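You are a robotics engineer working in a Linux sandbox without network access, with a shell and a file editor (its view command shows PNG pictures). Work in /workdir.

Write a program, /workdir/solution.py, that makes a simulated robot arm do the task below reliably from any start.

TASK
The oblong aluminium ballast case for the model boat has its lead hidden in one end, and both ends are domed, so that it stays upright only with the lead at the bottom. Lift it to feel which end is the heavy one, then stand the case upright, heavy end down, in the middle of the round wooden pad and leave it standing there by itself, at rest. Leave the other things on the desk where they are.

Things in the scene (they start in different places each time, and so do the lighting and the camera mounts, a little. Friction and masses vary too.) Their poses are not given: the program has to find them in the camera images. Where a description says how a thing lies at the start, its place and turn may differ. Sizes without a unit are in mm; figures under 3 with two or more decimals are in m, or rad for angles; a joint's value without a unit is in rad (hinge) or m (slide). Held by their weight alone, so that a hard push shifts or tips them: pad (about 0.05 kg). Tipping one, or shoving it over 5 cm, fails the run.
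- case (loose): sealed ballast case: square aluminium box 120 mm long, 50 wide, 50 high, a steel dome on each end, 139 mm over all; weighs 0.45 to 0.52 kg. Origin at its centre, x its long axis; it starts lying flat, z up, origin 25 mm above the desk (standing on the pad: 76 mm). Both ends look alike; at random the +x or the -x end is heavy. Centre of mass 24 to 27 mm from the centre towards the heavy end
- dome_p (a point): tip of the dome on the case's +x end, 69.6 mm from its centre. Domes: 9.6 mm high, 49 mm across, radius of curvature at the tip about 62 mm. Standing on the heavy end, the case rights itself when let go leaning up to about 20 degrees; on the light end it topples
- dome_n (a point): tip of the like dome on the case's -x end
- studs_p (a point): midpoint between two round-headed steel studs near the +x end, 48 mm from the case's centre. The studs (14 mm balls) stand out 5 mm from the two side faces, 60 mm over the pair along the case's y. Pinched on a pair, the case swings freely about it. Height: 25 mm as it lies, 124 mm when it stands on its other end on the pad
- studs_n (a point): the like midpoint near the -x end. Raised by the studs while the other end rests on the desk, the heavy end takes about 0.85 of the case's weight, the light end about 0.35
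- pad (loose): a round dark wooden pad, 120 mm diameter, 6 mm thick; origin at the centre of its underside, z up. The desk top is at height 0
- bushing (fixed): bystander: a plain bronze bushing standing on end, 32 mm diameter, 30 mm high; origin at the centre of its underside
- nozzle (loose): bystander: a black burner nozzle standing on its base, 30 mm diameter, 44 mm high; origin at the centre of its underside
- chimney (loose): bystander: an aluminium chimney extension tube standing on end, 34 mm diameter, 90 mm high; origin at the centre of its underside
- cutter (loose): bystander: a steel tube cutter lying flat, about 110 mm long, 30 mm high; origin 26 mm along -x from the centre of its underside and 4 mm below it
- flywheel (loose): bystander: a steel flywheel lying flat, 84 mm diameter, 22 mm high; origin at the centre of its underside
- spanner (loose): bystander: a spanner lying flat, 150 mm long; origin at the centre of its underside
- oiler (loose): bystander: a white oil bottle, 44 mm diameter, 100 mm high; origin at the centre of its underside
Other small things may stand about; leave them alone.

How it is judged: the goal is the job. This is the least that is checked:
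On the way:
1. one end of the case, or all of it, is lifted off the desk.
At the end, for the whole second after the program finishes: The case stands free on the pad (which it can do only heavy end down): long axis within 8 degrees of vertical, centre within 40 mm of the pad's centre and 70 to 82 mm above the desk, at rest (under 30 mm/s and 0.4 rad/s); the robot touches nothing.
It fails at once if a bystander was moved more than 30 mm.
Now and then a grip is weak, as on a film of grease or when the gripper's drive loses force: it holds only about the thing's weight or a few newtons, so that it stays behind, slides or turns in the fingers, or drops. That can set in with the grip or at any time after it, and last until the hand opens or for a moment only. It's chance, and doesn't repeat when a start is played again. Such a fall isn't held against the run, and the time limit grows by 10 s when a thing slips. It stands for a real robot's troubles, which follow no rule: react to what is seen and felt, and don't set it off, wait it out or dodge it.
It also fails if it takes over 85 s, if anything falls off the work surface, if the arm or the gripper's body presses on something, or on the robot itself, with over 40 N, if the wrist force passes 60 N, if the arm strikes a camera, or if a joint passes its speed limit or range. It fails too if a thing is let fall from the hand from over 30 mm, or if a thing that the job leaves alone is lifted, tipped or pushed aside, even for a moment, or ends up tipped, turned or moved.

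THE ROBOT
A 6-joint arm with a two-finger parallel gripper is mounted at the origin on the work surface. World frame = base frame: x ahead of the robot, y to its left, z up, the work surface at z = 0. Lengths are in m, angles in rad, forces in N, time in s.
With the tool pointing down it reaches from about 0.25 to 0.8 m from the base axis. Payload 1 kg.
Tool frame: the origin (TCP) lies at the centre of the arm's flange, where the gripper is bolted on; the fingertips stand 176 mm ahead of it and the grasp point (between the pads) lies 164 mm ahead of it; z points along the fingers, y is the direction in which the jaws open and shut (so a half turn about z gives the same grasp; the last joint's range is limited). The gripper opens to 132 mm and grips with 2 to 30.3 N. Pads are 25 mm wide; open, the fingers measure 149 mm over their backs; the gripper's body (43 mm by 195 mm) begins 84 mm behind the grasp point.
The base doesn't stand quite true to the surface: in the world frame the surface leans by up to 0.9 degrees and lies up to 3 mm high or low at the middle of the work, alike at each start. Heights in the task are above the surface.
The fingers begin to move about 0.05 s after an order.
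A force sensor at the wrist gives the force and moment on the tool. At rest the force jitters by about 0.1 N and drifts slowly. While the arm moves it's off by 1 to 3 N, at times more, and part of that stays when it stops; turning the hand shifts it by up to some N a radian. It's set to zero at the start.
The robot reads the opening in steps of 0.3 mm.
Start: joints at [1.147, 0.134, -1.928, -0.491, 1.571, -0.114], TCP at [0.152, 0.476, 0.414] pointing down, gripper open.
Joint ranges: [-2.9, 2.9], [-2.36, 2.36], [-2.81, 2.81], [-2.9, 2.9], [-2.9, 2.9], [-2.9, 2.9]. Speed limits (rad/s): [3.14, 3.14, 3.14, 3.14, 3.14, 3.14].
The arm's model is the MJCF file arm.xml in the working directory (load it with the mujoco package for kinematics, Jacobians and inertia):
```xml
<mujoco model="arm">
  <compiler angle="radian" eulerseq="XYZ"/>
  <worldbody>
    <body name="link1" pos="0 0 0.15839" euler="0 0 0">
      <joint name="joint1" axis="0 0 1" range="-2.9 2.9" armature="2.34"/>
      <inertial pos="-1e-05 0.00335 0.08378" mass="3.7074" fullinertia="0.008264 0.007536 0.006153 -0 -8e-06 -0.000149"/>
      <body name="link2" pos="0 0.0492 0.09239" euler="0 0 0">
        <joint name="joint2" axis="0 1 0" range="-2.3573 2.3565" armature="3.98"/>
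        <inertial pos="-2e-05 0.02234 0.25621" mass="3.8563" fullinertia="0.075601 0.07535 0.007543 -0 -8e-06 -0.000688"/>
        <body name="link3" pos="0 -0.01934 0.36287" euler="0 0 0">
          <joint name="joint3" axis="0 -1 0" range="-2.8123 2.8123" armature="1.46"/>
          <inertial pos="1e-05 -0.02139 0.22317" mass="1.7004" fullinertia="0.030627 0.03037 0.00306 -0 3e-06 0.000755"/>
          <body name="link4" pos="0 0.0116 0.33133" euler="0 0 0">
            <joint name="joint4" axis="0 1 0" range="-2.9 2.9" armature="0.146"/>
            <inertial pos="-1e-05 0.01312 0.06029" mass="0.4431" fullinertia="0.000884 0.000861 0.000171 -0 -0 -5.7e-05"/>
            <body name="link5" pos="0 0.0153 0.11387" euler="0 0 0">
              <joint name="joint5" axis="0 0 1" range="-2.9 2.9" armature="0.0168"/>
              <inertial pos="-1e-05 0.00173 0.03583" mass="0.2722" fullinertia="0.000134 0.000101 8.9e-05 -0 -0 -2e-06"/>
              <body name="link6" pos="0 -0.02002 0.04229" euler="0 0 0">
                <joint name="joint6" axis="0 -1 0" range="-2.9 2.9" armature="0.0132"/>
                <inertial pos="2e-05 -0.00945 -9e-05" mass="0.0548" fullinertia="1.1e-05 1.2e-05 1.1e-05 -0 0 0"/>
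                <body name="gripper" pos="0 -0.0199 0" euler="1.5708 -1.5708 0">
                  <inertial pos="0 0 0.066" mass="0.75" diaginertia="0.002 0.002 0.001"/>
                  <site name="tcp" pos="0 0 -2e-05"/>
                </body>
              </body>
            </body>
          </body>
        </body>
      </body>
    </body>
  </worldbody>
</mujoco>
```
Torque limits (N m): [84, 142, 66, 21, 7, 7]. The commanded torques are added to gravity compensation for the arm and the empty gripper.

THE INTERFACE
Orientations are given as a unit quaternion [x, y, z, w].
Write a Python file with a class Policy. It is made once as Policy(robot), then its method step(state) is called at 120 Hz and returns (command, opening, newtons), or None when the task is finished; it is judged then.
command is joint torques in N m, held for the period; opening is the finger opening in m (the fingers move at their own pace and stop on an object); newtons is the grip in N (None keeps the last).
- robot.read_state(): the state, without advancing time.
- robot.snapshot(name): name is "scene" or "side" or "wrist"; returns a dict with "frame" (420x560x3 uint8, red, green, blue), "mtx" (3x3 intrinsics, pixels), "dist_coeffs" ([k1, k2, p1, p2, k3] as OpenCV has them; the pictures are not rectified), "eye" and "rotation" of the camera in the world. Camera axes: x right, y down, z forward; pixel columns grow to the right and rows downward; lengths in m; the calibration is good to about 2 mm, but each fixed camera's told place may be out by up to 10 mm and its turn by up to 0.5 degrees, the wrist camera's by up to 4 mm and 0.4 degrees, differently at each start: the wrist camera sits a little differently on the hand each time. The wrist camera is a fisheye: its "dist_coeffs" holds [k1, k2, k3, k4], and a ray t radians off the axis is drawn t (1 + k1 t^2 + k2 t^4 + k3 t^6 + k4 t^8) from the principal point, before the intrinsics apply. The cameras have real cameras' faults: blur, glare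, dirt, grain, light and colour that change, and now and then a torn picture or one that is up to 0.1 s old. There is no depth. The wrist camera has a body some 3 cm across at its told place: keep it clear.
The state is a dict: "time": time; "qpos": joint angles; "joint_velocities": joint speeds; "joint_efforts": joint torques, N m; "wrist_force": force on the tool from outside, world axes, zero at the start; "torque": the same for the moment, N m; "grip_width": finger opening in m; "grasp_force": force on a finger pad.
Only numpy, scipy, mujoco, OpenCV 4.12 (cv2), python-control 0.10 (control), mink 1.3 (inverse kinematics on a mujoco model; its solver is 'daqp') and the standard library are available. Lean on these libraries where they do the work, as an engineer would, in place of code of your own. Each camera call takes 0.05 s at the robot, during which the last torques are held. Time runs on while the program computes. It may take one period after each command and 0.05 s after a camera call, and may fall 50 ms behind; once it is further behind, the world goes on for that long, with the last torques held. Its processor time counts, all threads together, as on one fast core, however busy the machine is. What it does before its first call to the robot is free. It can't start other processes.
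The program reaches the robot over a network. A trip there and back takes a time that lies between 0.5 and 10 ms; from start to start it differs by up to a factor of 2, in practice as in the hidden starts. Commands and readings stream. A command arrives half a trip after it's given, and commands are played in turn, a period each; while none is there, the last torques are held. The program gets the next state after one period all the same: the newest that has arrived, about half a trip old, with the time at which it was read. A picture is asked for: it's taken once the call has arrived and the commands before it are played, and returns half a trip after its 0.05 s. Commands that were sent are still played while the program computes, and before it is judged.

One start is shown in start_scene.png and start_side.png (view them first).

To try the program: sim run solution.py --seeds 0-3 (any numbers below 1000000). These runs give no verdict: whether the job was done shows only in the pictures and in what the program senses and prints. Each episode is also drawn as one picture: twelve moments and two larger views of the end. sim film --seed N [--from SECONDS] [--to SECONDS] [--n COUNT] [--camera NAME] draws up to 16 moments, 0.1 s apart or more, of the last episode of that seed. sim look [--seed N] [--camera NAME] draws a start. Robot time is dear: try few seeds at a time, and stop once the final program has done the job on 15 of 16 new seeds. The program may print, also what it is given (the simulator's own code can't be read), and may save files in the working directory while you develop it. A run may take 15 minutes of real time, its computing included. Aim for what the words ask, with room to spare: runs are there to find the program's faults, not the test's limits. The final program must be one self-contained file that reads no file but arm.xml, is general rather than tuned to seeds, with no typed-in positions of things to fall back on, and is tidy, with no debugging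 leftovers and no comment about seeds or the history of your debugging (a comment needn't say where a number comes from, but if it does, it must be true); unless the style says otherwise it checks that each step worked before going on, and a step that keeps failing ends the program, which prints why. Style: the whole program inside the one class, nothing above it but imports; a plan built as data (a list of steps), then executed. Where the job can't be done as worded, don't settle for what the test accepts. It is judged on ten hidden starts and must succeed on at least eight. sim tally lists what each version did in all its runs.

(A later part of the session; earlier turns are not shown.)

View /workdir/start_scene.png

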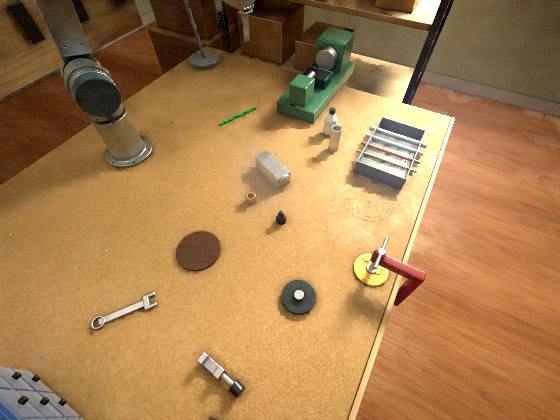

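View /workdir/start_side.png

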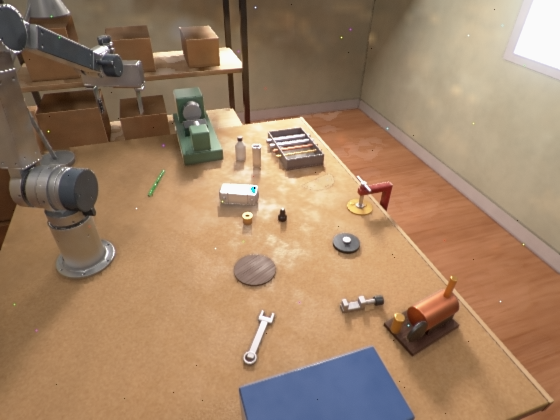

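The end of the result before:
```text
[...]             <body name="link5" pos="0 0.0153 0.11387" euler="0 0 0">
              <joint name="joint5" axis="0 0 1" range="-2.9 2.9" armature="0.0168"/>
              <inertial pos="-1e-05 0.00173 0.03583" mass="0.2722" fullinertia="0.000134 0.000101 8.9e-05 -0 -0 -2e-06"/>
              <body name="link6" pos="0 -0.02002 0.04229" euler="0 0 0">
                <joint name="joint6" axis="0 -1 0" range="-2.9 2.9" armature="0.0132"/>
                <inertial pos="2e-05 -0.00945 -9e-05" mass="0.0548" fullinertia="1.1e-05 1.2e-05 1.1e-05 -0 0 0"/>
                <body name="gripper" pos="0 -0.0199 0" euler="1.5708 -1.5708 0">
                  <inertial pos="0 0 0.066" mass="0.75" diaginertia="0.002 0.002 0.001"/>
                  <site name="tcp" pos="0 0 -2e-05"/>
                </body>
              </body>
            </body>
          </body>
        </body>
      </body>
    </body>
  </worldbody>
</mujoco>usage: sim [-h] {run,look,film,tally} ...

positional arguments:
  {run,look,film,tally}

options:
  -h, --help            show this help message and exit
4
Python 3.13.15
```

```bash
cd /workdir; for c in run look film tally; do sim $c --help; done; ls pics; sim tally; for s in 1 2 3 4 5 6; do sim look --seed $s; done; sim look --seed 1 --camera wrist; ls pics
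```

```text
usage: sim run [-h] [--seeds SEEDS] [--film] program

positional arguments:
  program

options:
  -h, --help     show this help message and exit
  --seeds SEEDS
  --film
usage: sim look [-h] [--seed SEED] [--camera CAMERA]

options:
  -h, --help       show this help message and exit
  --seed SEED
  --camera CAMERA
usage: sim film [-h] [--seed SEED] [--from START] [--to STOP] [--n N]
                [--camera CAMERA]

options:
  -h, --help       show this help message and exit
  --seed SEED
  --from START
  --to STOP
  --n N
  --camera CAMERA
usage: sim tally [-h] [program]

positional arguments:
  program

options:
  -h, --help  show this help message and exit
no runs yet
picture: /workdir/pics/look_1.png
picture: /workdir/pics/look_2.png
picture: /workdir/pics/look_3.png
picture: /workdir/pics/look_4.png
picture: /workdir/pics/look_5.png
picture: /workdir/pics/look_6.png
picture: /workdir/pics/look_7.png
look_1.png
look_2.png
look_3.png
look_4.png
look_5.png
look_6.png
look_7.png
```

```bash
cd /workdir; python -c "
import cv2,numpy as np
I=[cv2.imread(f'pics/look_{i}.png') for i in range(1,8)]
print([i.shape for i in I])
cv2.imwrite('m.png',np.vstack([np.hstack(I[0:3]),np.hstack(I[3:6])]))"
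```

View /workdir/m.png

View /workdir/pics/look_7.png

```text
[(420, 560, 3), (420, 560, 3), (420, 560, 3), (420, 560, 3), (420, 560, 3), (420, 560, 3), (420, 560, 3)]
```

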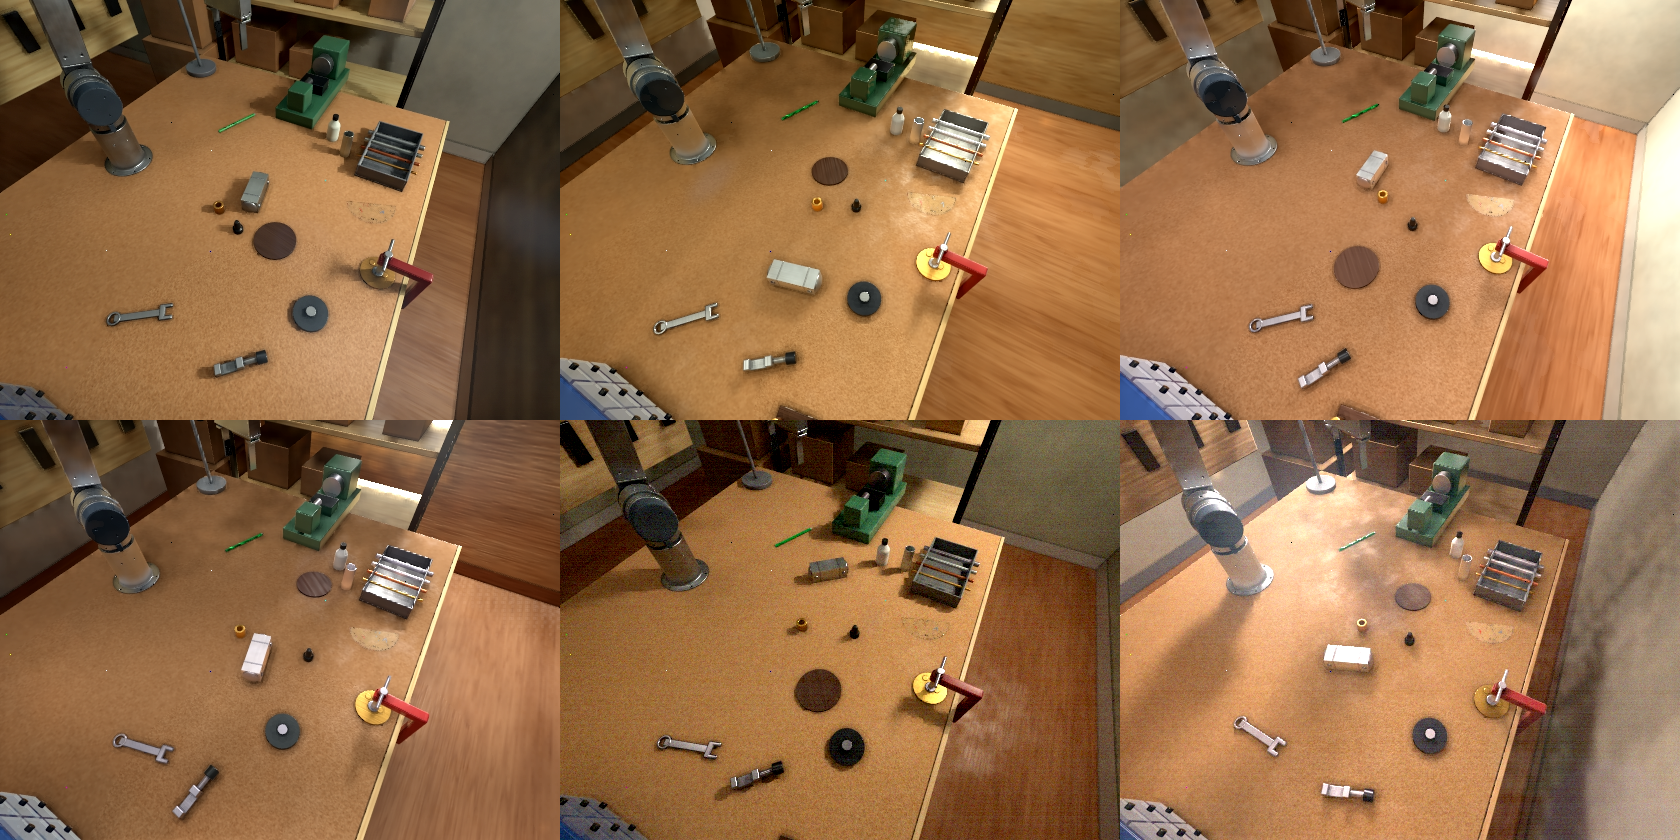

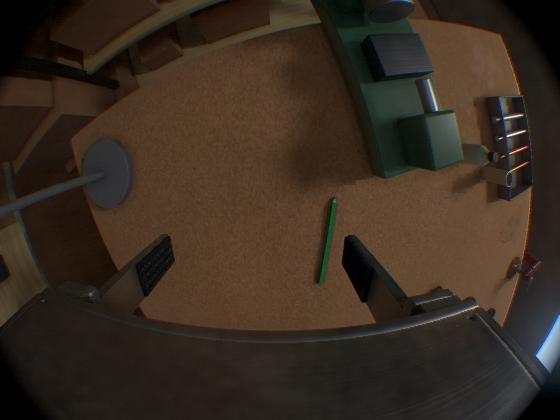

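```bash
mkdir -p /workdir/dev && cd /workdir && cat > dev/collect.py <<'EOF'
import numpy as np, mujoco, pickle, time, os
from scipy.spatial.transform import Rotation as Rot
class Policy:
    def __init__(s, robot):
        s.robot=robot
        s.m=mujoco.MjModel.from_xml_path('arm.xml'); s.m.opt.gravity[:]=0; s.d=mujoco.MjData(s.m)
        s.st=robot.read_state(); s.qd=np.array(s.st['qpos']); s.vd=np.zeros(6); s.ad=np.zeros(6); s.I=np.zeros(6)
        s.log=[]; s.shots=[]; s.g=s.run(); s.open=0.132
    def fk(s,q):
        s.d.qpos[:]=q; mujoco.mj_kinematics(s.m,s.d); mujoco.mj_comPos(s.m,s.d)
        R=s.d.site_xmat[0].reshape(3,3).copy(); return s.d.site_xpos[0]+R[:,2]*.164,R
    def ik(s,p,yaw,q):
        c,n=np.cos(yaw),np.sin(yaw); Rd=np.array([[c,n,0],[n,-c,0],[0,0,-1]]); q=q.copy()
        for _ in range(100):
            x,R=s.fk(q); e=np.r_[p-x,Rot.from_matrix(Rd@R.T).as_rotvec()]
            if np.abs(e).max()<1e-6: break
            J=np.zeros((6,6)); mujoco.mj_jac(s.m,s.d,J[:3],J[3:],x,7)
            dq=np.linalg.solve(J.T@J+1e-5*np.eye(6),J.T@e); q+=dq/max(1,np.abs(dq).max()/.2)
        return q
    def go(s,q,T):
        q0=s.qd.copy(); t0=s.st['time']
        while True:
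            u=min((s.st['time']-t0)/T,1)
            s.qd=q0+(q-q0)*(10*u**3-15*u**4+6*u**5); s.vd=(q-q0)*30*u*u*(1-u)**2/T; s.ad=(q-q0)*(60*u-180*u*u+120*u**3)/T/T
            yield
            if u>=1: break
    def wait(s,T):
        t0=s.st['time']
        while s.st['time']-t0<T: yield
    def snap(s,n):
        a=s.robot.snapshot(n); a=dict(a); a['name']=n; a['q']=np.array(s.st['qpos']); a['pose']=s.fk(a['q']); s.shots.append(a)
        yield from s.wait(.12)
    def run(s):
        p,R=s.fk(s.qd); print(p,R)
        for n in ['scene','side','wrist']: yield from s.snap(n)
        y0=np.arctan2(R[1,0],R[0,0])
        for p,dy,T in [([.42,.15,.22],-.6,1.6),([.42,-.1,.22],-1.2,1.2),([.45,0.03,.13],-1.2+1.57,1.5)]:
            q=s.ik(np.array(p),y0+dy,s.qd); print(q.round(2))
            yield from s.go(q,T); yield from s.wait(.4)
            yield from s.snap('wrist')
        pickle.dump((s.shots,s.log),open(f'dev/c_{time.time():.0f}_{os.getpid()}.pkl','wb'))
    def step(s,st):
        s.st=st
        try: next(s.g)
        except StopIteration: return None
        q=np.array(st['qpos']); v=np.array(st['joint_velocities'])
        s.d.qpos[:]=q; s.d.qvel[:]=s.vd; mujoco.mj_forward(s.m,s.d); M=np.zeros((6,6)); mujoco.mj_fullM(s.m,M,s.d.qM) if hasattr(s.d,'qM') else mujoco.mj_fullM(s.m,s.d,M)
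        e=s.qd-q; w=20
        s.I+=e/120
        tau=M@(s.ad+w*w*e+1.6*w*(s.vd-v)+w*w*4*s.I)+s.d.qfrc_bias
        s.log.append(np.r_[st['time'],q,s.qd,v,s.vd,tau,st['wrist_force'],st['torque'],st['joint_efforts']])
        return tau,s.open,None
EOF
python -c "import mujoco;print(mujoco.__version__, mujoco.mj_fullM.__doc__)"; python -c "import matplotlib; print('mpl')"; time sim run dev/collect.py --seeds 0; ls dev pics
```

```text
3.10.0 mj_fullM(m: mujoco._structs.MjModel, d: mujoco._structs.MjData, dst: typing.Annotated[numpy.typing.NDArray[numpy.float64], "[m, n]", "flags.writeable", "flags.c_contiguous"]) -> None

Convert sparse inertia matrix into full (i.e. dense) matrix.

mpl
seed 0: stopped at 0.05 s: the program stopped with an error, or used up its computing time (0.05 s)
  peaks (forces smoothed over 0.04 s; joint_speed as a share of its limit): {'wrist_N': 0.04, 'joint_speed': 0.0}
  printed:
    Traceback (most recent call last):
      File "/workdir/dev/collect.py", line 47, in step
        s.d.qpos[:]=q; s.d.qvel[:]=s.vd; mujoco.mj_forward(s.m,s.d); M=np.zeros((6,6)); mujoco.mj_fullM(s.m,M,s.d.qM) if hasattr(s.d,'qM') else mujoco.mj_fullM(s.m,s.d,M)
                                                                                        ~~~~~~~~~~~~~~~^^^^^^^^^^^^^^
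    TypeError: mj_fullM(): incompatible function arguments. The following argument types are supported:
        1. (m: mujoco._structs.MjModel, d: mujoco._structs.MjData, dst: typing.Annotated[numpy.typing.NDArray[numpy.float64], "[m, n]", "flags.writeable", "flags.c_contiguous"]) -> None
    
    Invoked with: <mujoco._structs.MjModel object at 0x7fb7db9728b0>, array([[0., 0., 0., 0., 0., 0.],
           [0., 0., 0., 0., 0., 0.],
           [0., 0., 0., 0., 0., 0.],
           [0., 0., 0., 0., 0., 0.],
           [0., 0., 0., 0., 0., 0.],
           [0., 0., 0., 0., 0., 0.]]), array([ 2.84781231e+00,  4.92690723e+00, -8.74426050e-02,  1.91878329e+00,
           -3.26570538e-01, -1.91421204e-02,  1.84803570e-01, -1.07826386e-01,
            8.80703531e-02,  4.60007743e-03,  2.73626923e-02,  2.34871011e-07,
           -7.07250231e-07,  7.84490305e-07,  4.00001875e-02,  1.42120005e-02,
            1.50677773e-07, -3.33971142e-08,  1.44161422e-07,  1.11044273e-07,
           -1.00953232e-03])
    [0.15221029 0.47566907 0.24928933] [[ 3.04860387e-01  9.52396533e-01 -9.93946337e-04]
     [ 9.52394072e-01 -3.04861877e-01 -2.18356503e-03]
     [-2.38263611e-03 -2.80946119e-04 -9.99997122e-01]]
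1 run
dev:
collect.py

pics:
look_1.png
look_2.png
look_3.png
look_4.png
look_5.png
look_6.png
look_7.png

real	0m3.095s
user	0m0.028s
sys	0m0.025s
```

```bash
cd /workdir && sed -i "s/mujoco.mj_fullM(s.m,M,s.d.qM) if hasattr(s.d,'qM') else //" dev/collect.py; time sim run dev/collect.py --seeds 0; ls dev pics
cat > dev/plot0.py <<'EOF'
import pickle,glob,numpy as np,cv2,matplotlib; matplotlib.use('Agg'); import matplotlib.pyplot as P
np.set_printoptions(precision=4,suppress=True)
sh,log=pickle.load(open(sorted(glob.glob('dev/c_*.pkl'))[-1],'rb')); L=np.array(log)
for a in sh:
    print(a['name'],a['mtx'],a['dist_coeffs'],a['eye'],a['rotation'])
    if a['name']=='wrist':
        p,R=a['pose']; print('rel',R.T@(a['eye']-p), R.T@Rc if (Rc:=np.array(a['rotation'])).shape==(3,3) else '')
f,ax=P.subplots(5,1,figsize=(14,14))
ax[0].plot(L[:,0],L[:,7:13]-L[:,1:7]); ax[0].legend(range(1,7)); ax[1].plot(L[:,0],L[:,13:19]); ax[2].plot(L[:,0],L[:,25:31]); ax[3].plot(L[:,0],L[:,31:34]); ax[4].plot(L[:,0],L[:,34:37])
P.tight_layout();P.savefig('p.png',dpi=80)
I=[a['frame'][...,::-1] for a in sh]
cv2.imwrite('m.png',np.vstack([np.hstack(I[0:3]),np.hstack(I[3:6])]))
EOF
python dev/plot0.py
```

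```text
seed 0: ran (7.6 s)
  peaks (forces smoothed over 0.04 s; joint_speed as a share of its limit): {'wrist_N': 0.86, 'joint_speed': 0.56}
  printed:
    [0.15221029 0.47566907 0.24928933] [[ 3.04860387e-01  9.52396533e-01 -9.93946337e-04]
     [ 9.52394072e-01 -3.04861877e-01 -2.18356503e-03]
     [-2.38263611e-03 -2.80946119e-04 -9.99997122e-01]]
    [ 0.22  0.04 -2.14 -0.61  1.57 -0.45]
    [-0.37  0.   -2.18 -0.61  1.57 -0.43]
    [-0.06  0.27 -2.24 -0.94  1.57 -1.69]
seed 0 drawn, picture: /workdir/pics/film_2_0.png
1 run
dev:
c_1799214193_1417.pkl
collect.py

pics:
film_2_0.png
look_1.png
look_2.png
look_3.png
look_4.png
look_5.png
look_6.png
look_7.png
scene [[287.7   0.  279.5]
 [  0.  287.7 209.5]
 [  0.    0.    1. ]] [-0.0076  0.0103  0.      0.      0.    ] [ 0.8063 -0.3982  0.7369] [ 0.9275  0.2316 -0.0752 -0.2835]
side [[380.52     0.     282.4488]
 [  0.     380.03   209.4737]
 [  0.       0.       1.    ]] [-0.0541  0.0611 -0.001  -0.0001 -0.0206] [ 0.2728 -0.9259  0.7927] [ 0.8834 -0.1488  0.074  -0.4381]
wrist [[232.0019   0.     276.4025]
 [  0.     232.2906 208.8438]
 [  0.       0.       1.    ]] [-0.0184 -0.0012 -0.0013  0.    ] [0.1855 0.5413 0.3933] [ 0.9789 -0.1529 -0.0208  0.1343]
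rel [ 0.0723  0.0116 -0.1442] 
wrist [[232.0019   0.     276.4025]
 [  0.     232.2906 208.8438]
 [  0.       0.       1.    ]] [-0.0184 -0.0012 -0.0013  0.    ] [0.4841 0.1851 0.3642] [ 0.8912 -0.4331 -0.0585  0.1212]
rel [ 0.0723  0.0116 -0.1442] 
wrist [[232.0019   0.     276.4025]
 [  0.     232.2906 208.8438]
 [  0.       0.       1.    ]] [-0.0184 -0.0012 -0.0013  0.    ] [ 0.4928 -0.1076  0.3644] [ 0.7216 -0.6792 -0.0917  0.0982]
rel [ 0.0723  0.0116 -0.1442] 
wrist [[232.0019   0.     276.4025]
 [  0.     232.2906 208.8438]
 [  0.       0.       1.    ]] [-0.0184 -0.0012 -0.0013  0.    ] [0.4553 0.1032 0.2742] [0.99   0.0428 0.0064 0.1346]
rel [ 0.0723  0.0116 -0.1442] 

real	0m13.081s
user	0m0.034s
sys	0m0.011s
```

View /workdir/m.png

View /workdir/p.png

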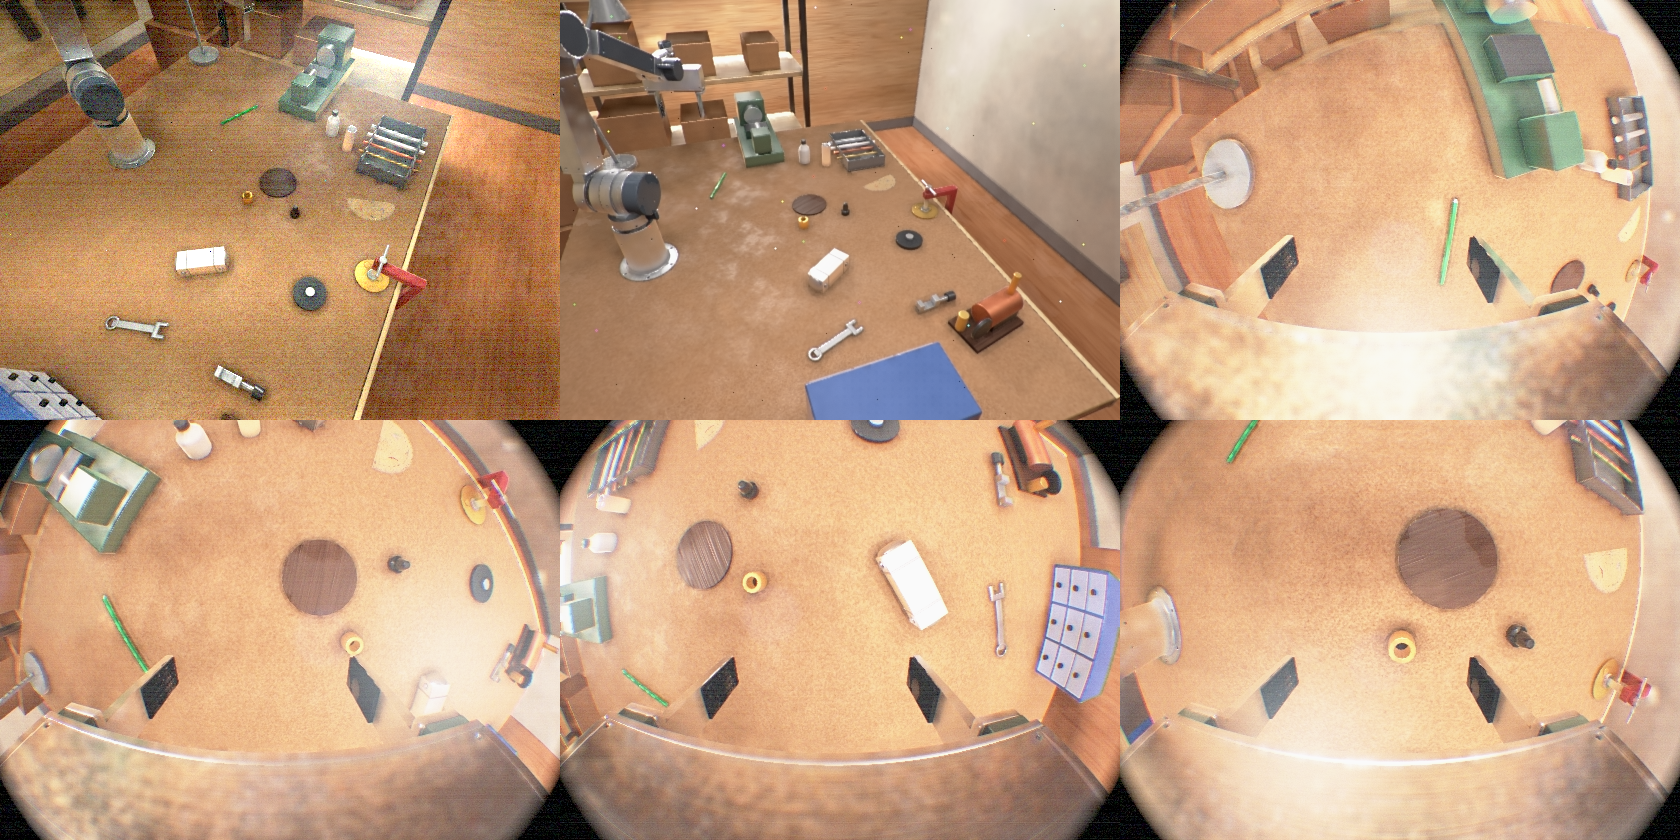

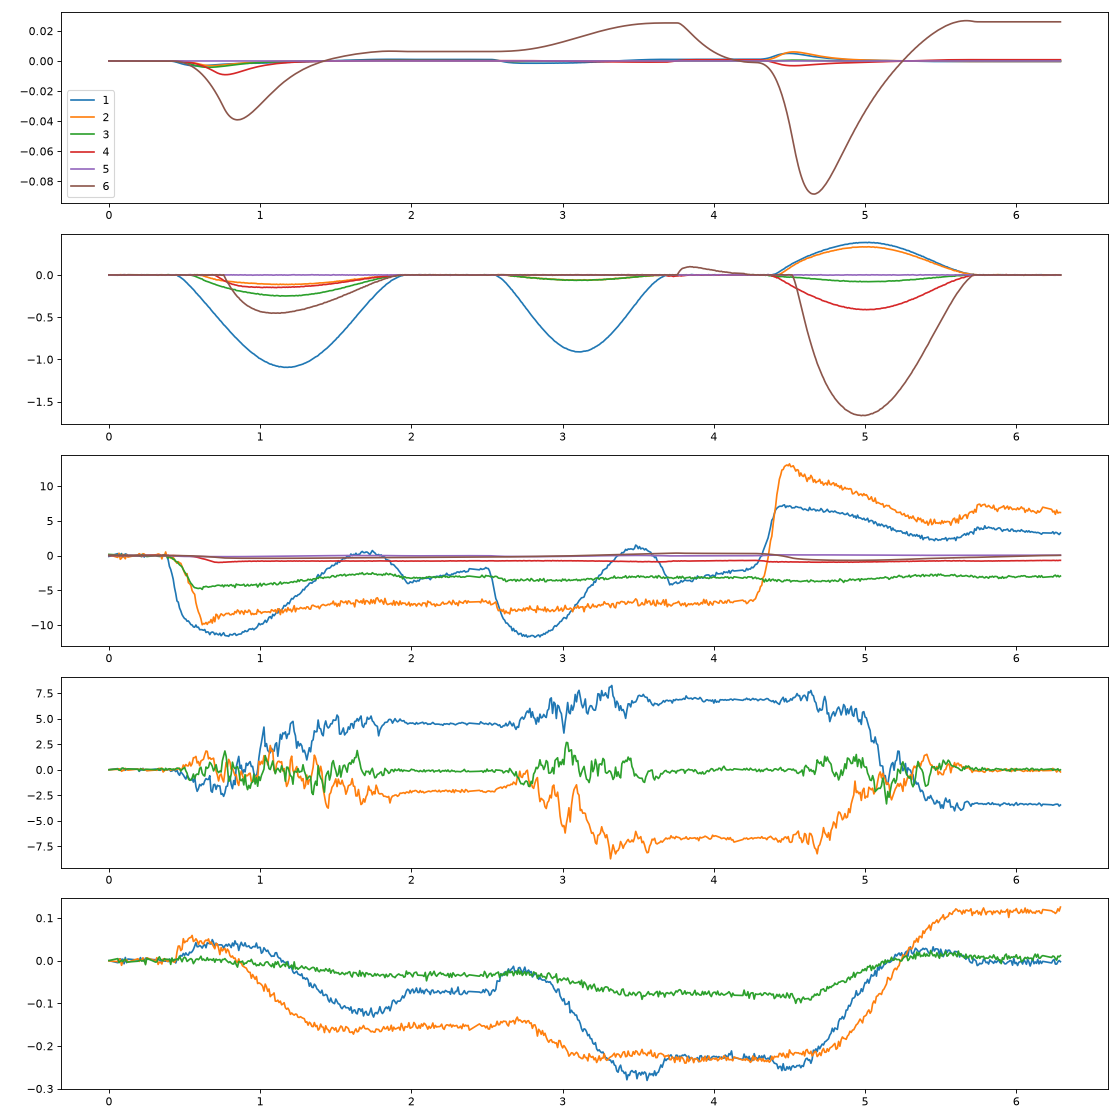

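```bash
cd /workdir && python - <<'EOF'
s=open('dev/collect.py').read()
s=s.replace("""        e=s.qd-q; w=20
        s.I+=e/120
        tau=M@(s.ad+w*w*e+1.6*w*(s.vd-v)+w*w*4*s.I)+s.d.qfrc_bias
""","""        e=s.qd-q; w=24
        Mk=M+np.diag([0,0,0,0,.01,.008])
        fr=np.array([4.5,6.,3.,.7,.3,.3])
        s.I=np.clip(s.I+np.diag(Mk)*w*w*5*e/120,-1.5*fr,1.5*fr)
        tau=M@s.ad+Mk@(w*w*e+1.4*w*(s.vd-v))+s.I+s.d.qfrc_bias+fr*np.tanh(s.vd/.02)
""")
s=s.replace("[([.42,.15,.22],-.6,1.6),([.42,-.1,.22],-1.2,1.2),([.45,0.03,.13],-1.2+1.57,1.5)]","[([.45,.06,.22],-.3,1.6),([.38,0.0,.25],-1.26,1.2),([.45,-0.02,.2],-2.4,1.3)]")
open('dev/collect.py','w').write(s)
EOF
sim run dev/collect.py --seeds 1-8 | grep -E "seed|peaks"; python dev/plot0.py >/dev/null; ls dev
python - <<'EOF'
import pickle,glob,numpy as np,cv2
F=sorted(glob.glob('dev/c_*.pkl'))[1:]
for k in range(2):
  cv2.imwrite(f'm{k}.png',np.vstack([np.hstack([a['frame'][...,::-1] for a in pickle.load(open(f,'rb'))[0][3:]]) for f in F[4*k:4*k+4]]))
EOF
```

View /workdir/m0.png

View /workdir/m1.png

View /workdir/p.png

```text
seed 1: ran (7.42 s)
  peaks (forces smoothed over 0.04 s; joint_speed as a share of its limit): {'wrist_N': 1.06, 'joint_speed': 0.52}
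seed 2: ran (7.41 s)
  peaks (forces smoothed over 0.04 s; joint_speed as a share of its limit): {'wrist_N': 1.04, 'joint_speed': 0.52}
seed 3: ran (7.41 s)
  peaks (forces smoothed over 0.04 s; joint_speed as a share of its limit): {'wrist_N': 1.04, 'joint_speed': 0.52}
seed 4: ran (7.42 s)
  peaks (forces smoothed over 0.04 s; joint_speed as a share of its limit): {'wrist_N': 1.05, 'joint_speed': 0.52}
seed 5: ran (7.41 s)
  peaks (forces smoothed over 0.04 s; joint_speed as a share of its limit): {'wrist_N': 1.04, 'joint_speed': 0.52}
seed 6: ran (7.41 s)
  peaks (forces smoothed over 0.04 s; joint_speed as a share of its limit): {'wrist_N': 1.04, 'joint_speed': 0.52}
seed 7: ran (7.41 s)
  peaks (forces smoothed over 0.04 s; joint_speed as a share of its limit): {'wrist_N': 1.05, 'joint_speed': 0.52}
seed 8: ran (7.41 s)
  peaks (forces smoothed over 0.04 s; joint_speed as a share of its limit): {'wrist_N': 1.04, 'joint_speed': 0.52}
seed 1 drawn, picture: /workdir/pics/film_10_1.png
seed 2 drawn, picture: /workdir/pics/film_10_2.png
seed 3 drawn, picture: /workdir/pics/film_10_3.png
seed 4 drawn, picture: /workdir/pics/film_10_4.png
seed 5 drawn, picture: /workdir/pics/film_10_5.png
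seed 6 drawn, picture: /workdir/pics/film_10_6.png
seed 7 drawn, picture: /workdir/pics/film_10_7.png
seed 8 drawn, picture: /workdir/pics/film_10_8.png
c_1799214193_1417.pkl
c_1799214242_2314.pkl
c_1799214242_2317.pkl
c_1799214242_2319.pkl
c_1799214243_2316.pkl
c_1799214253_3514.pkl
c_1799214254_3539.pkl
c_1799214256_3570.pkl
c_1799214256_3673.pkl
collect.py
plot0.py
```

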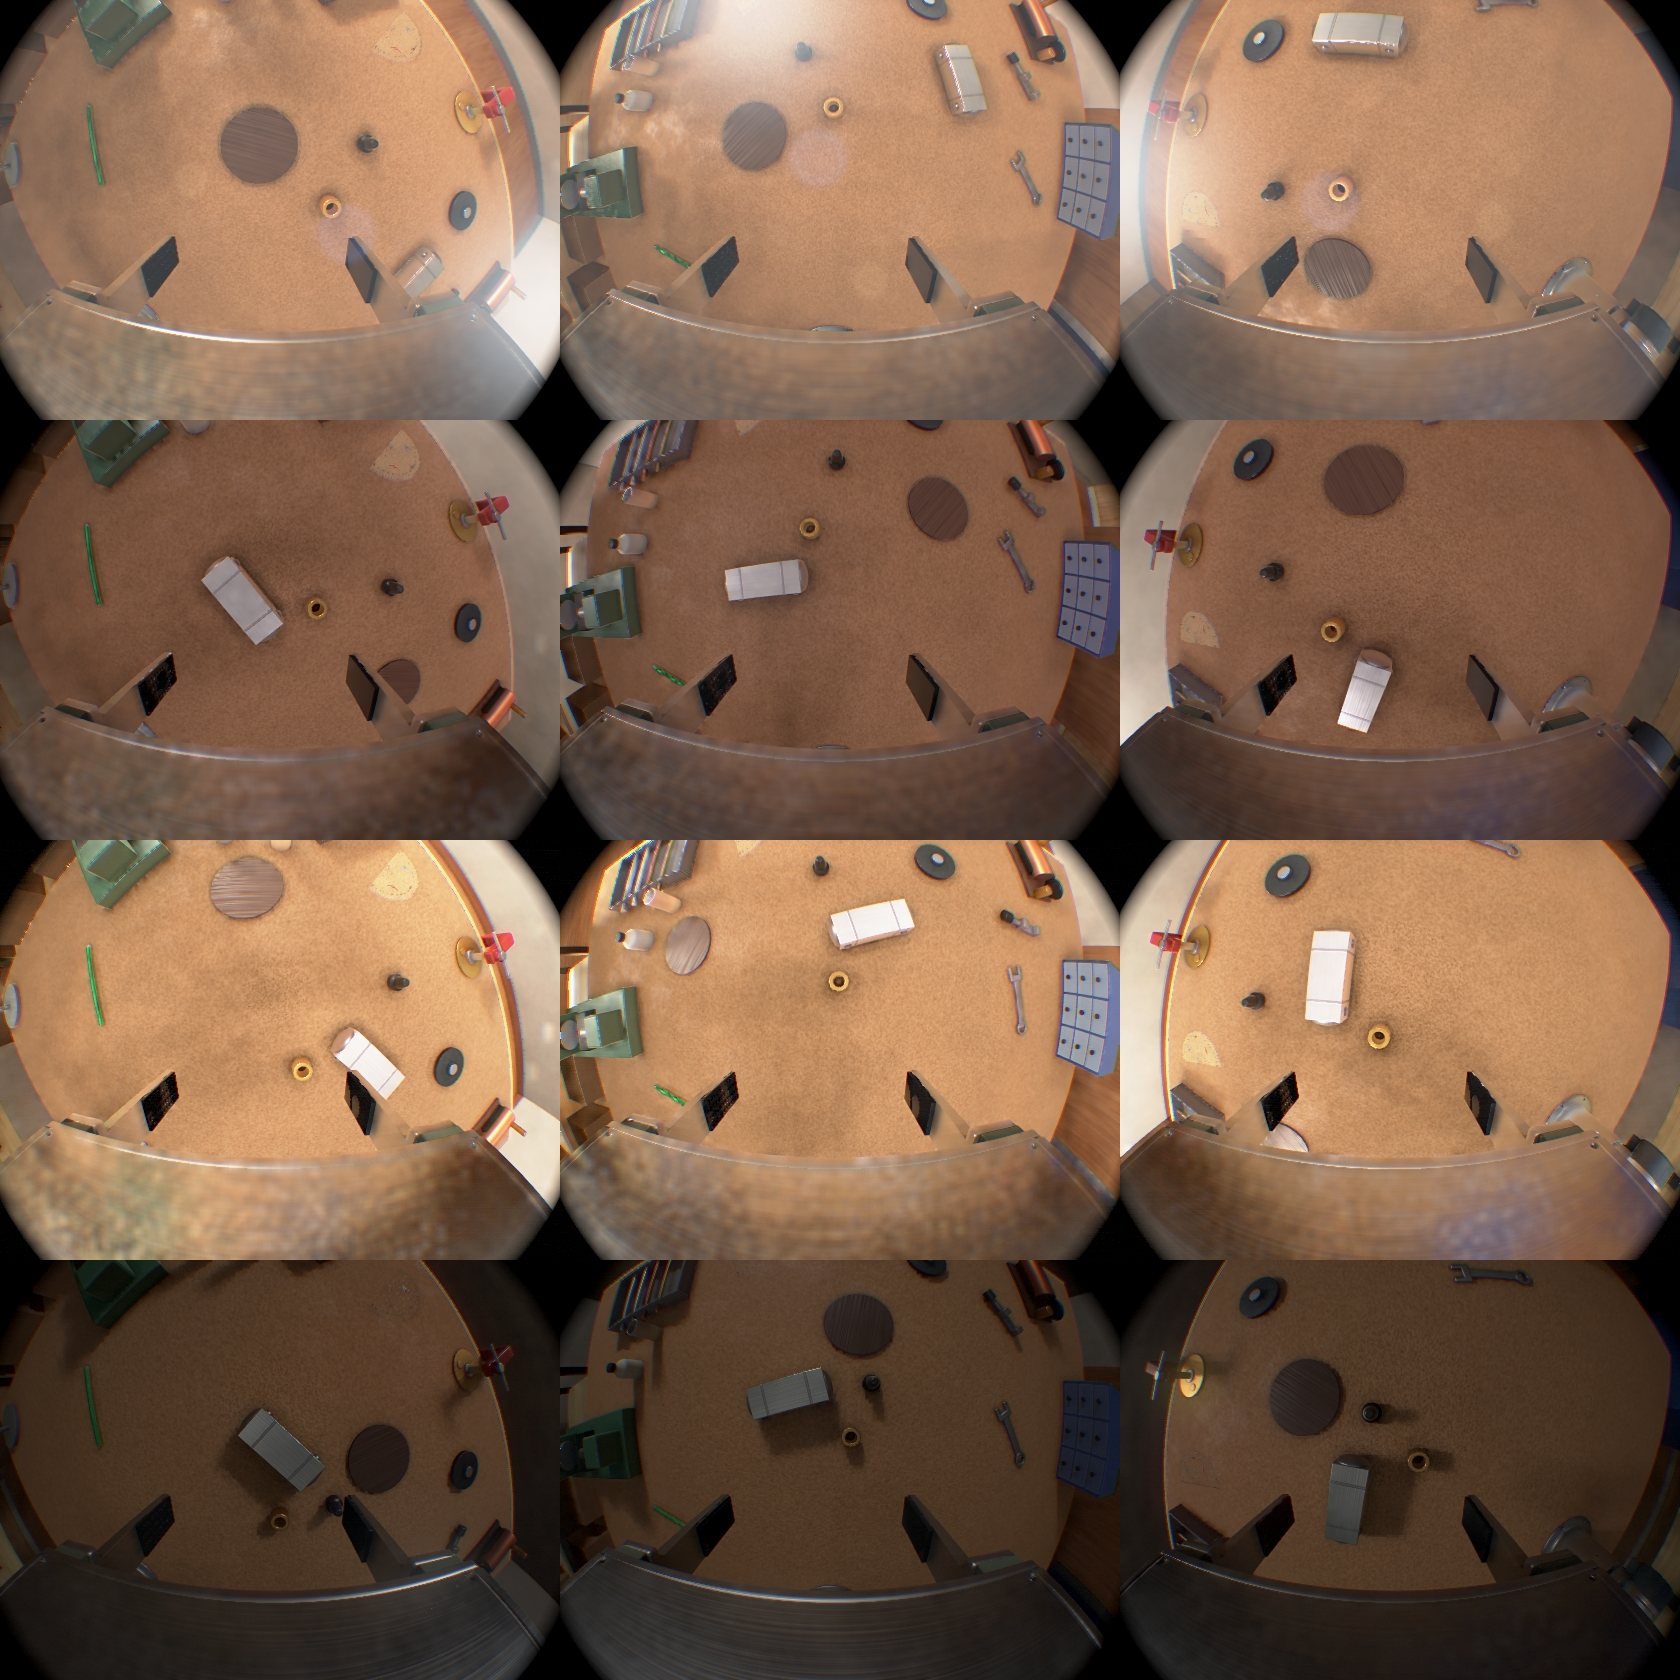

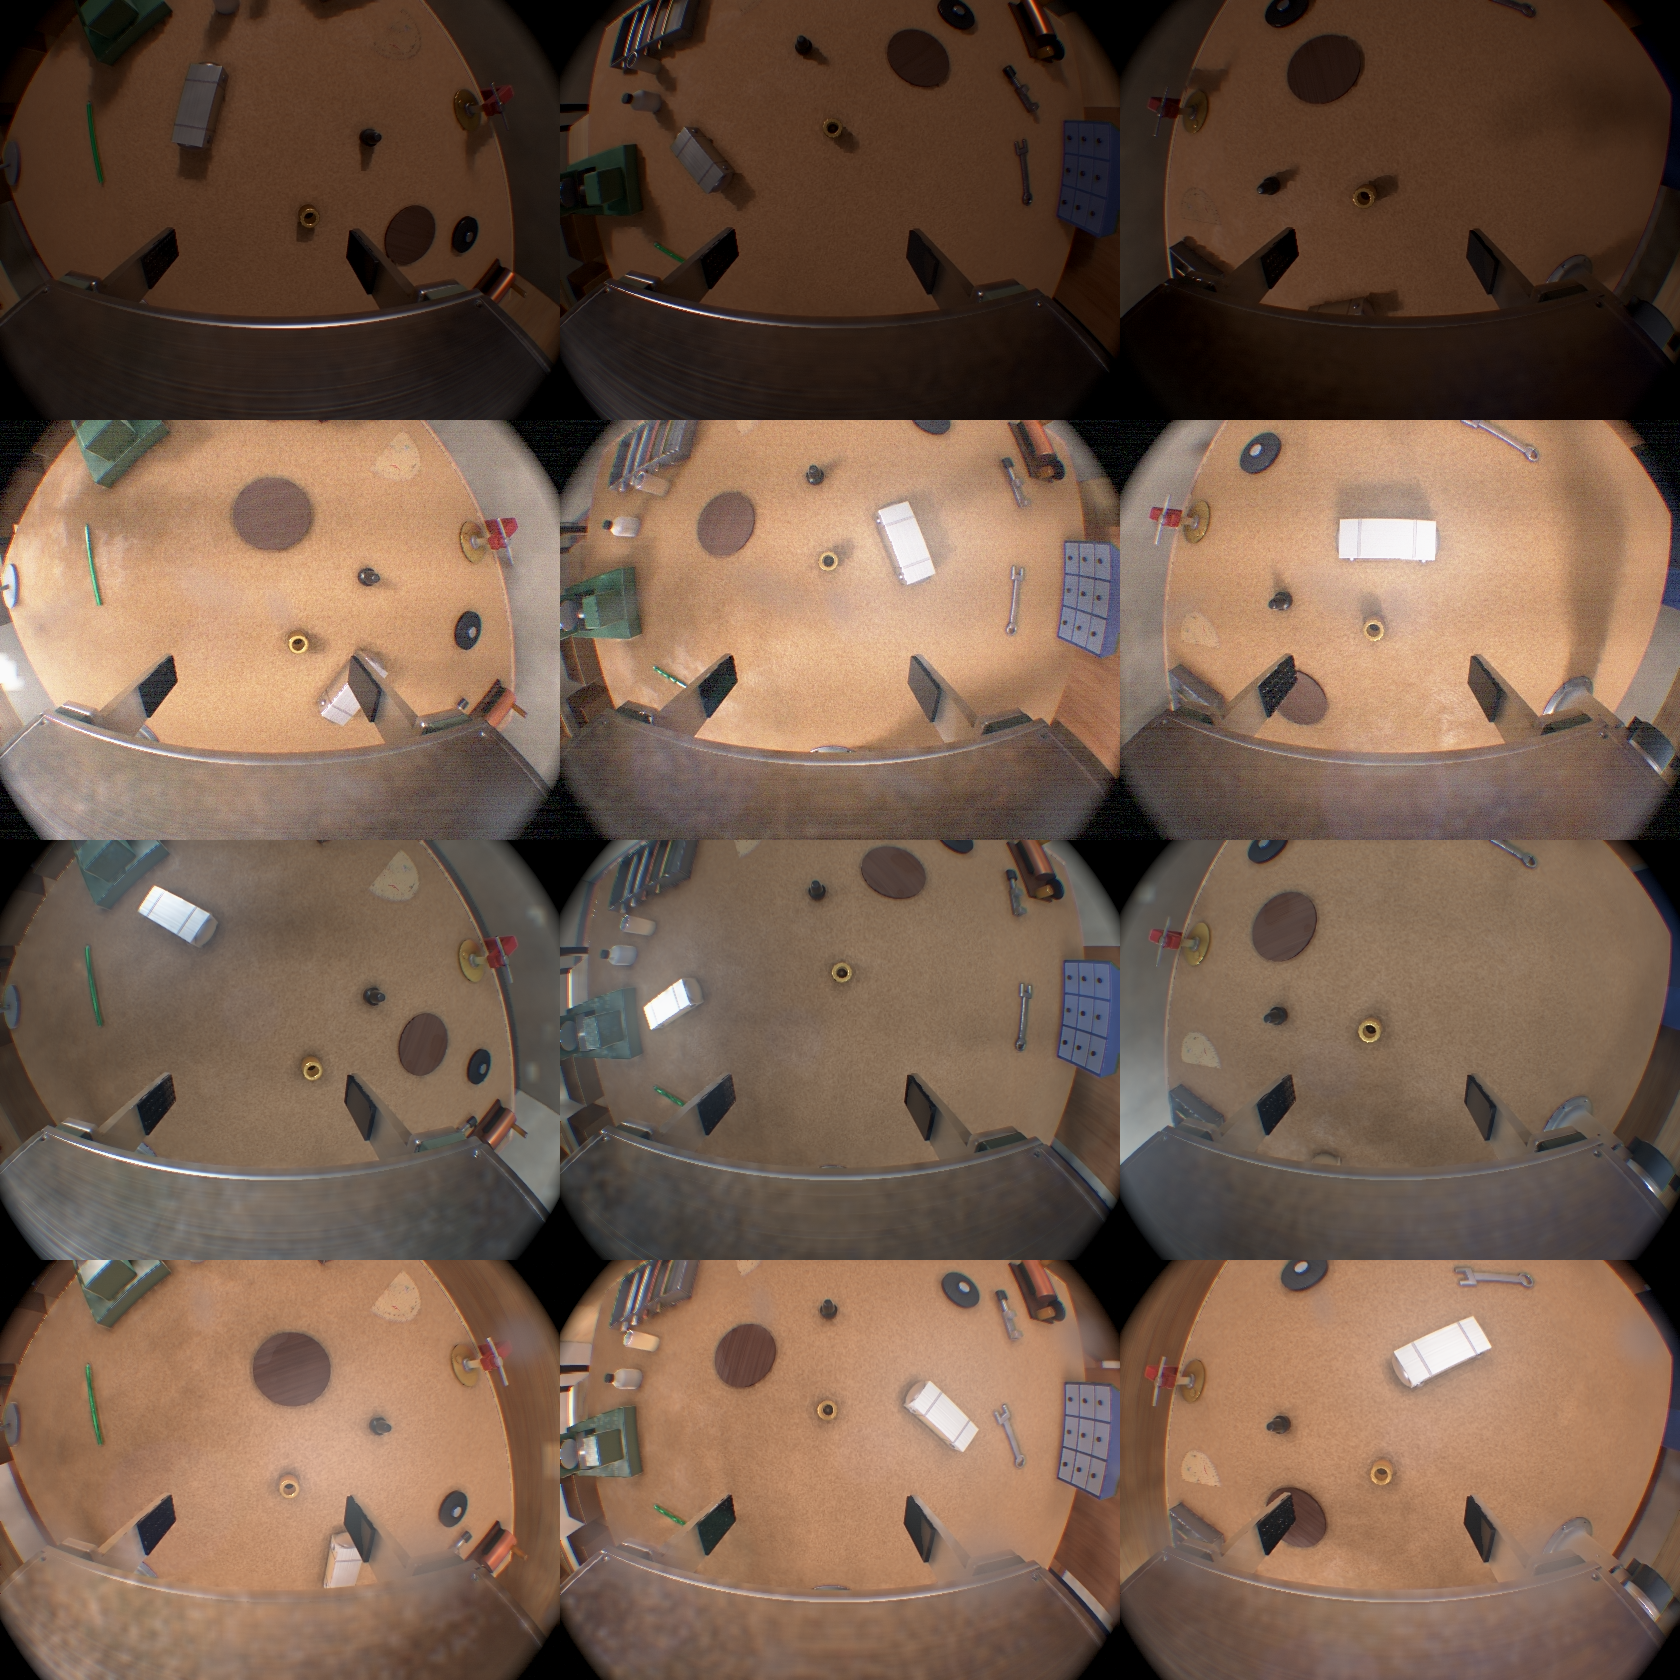

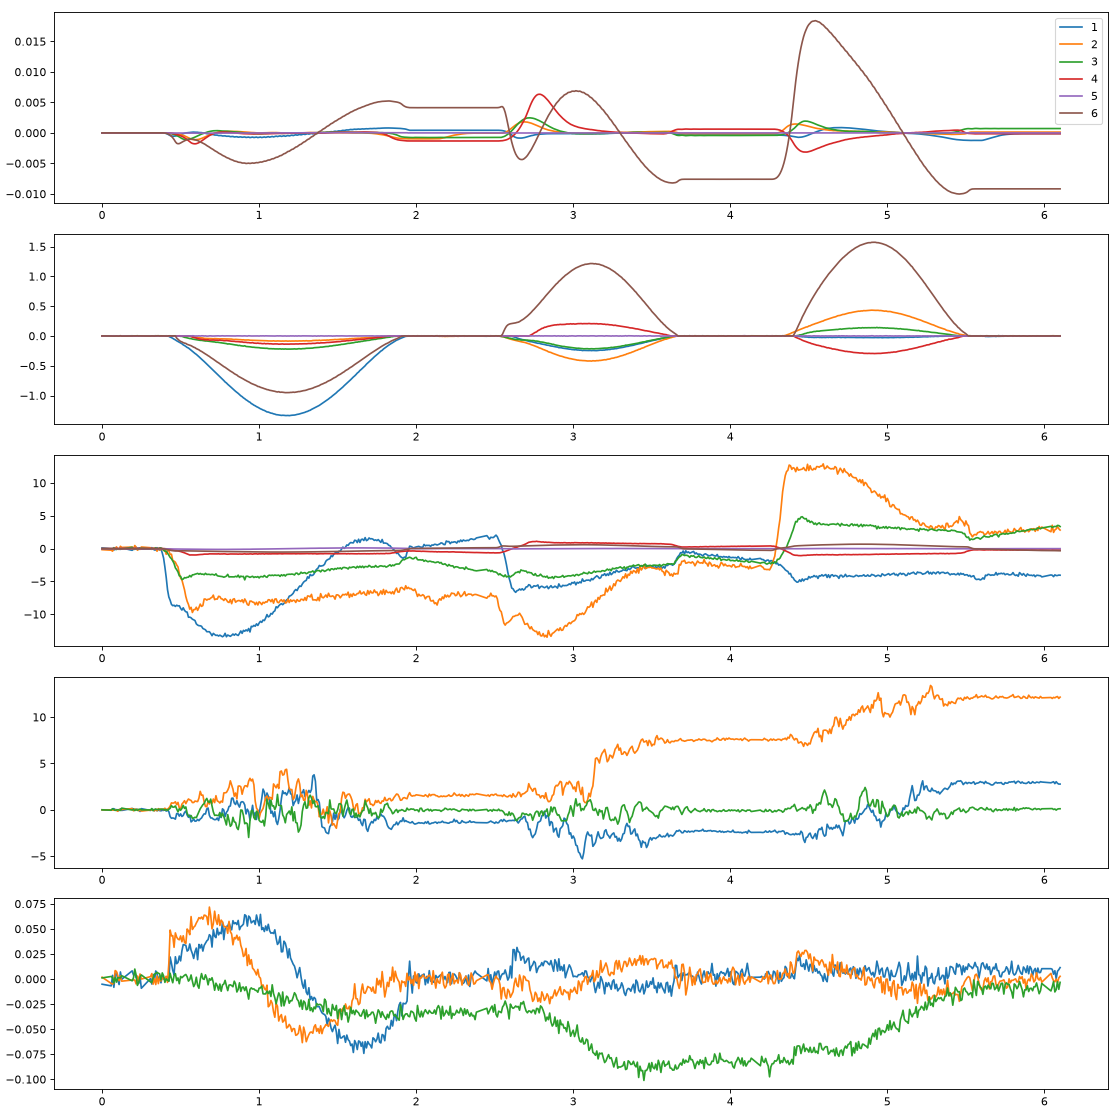

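```bash
cd /workdir && cat > dev/v0.py <<'EOF'
import pickle,glob,numpy as np,cv2,time
from scipy.spatial.transform import Rotation as Rot
def ortho(a,img,x0,y0,size,res,z):
    e=np.array(a['eye']); h=e[2]-z
    P=-np.array([[-h/res,0,(e[0]-x0)/res],[0,-h/res,(e[1]-y0)/res],[0,0,1]])
    H=P@Rot.from_quat(a['rotation']).as_matrix()
    lib=cv2.fisheye if a['name']=='wrist' else cv2
    mx,my=lib.initUndistortRectifyMap(np.array(a['mtx']),np.array(a['dist_coeffs'],float),H,np.eye(3),size,cv2.CV_32FC1)
    return cv2.remap(img,mx,my,cv2.INTER_LINEAR)
if __name__=='__main__':
  rows=[]
  for f in sorted(glob.glob('dev/c_*.pkl')):
    sh=pickle.load(open(f,'rb'))[0]
    rows.append(np.vstack([ortho(a,a['frame'],.2,-.4,(200,300),.003,.05)[...,::-1] for a in [sh[0],sh[1],sh[3],sh[4]]]))
  cv2.imwrite('m.png',np.hstack(rows))
EOF
python dev/v0.py
```

View /workdir/m.png

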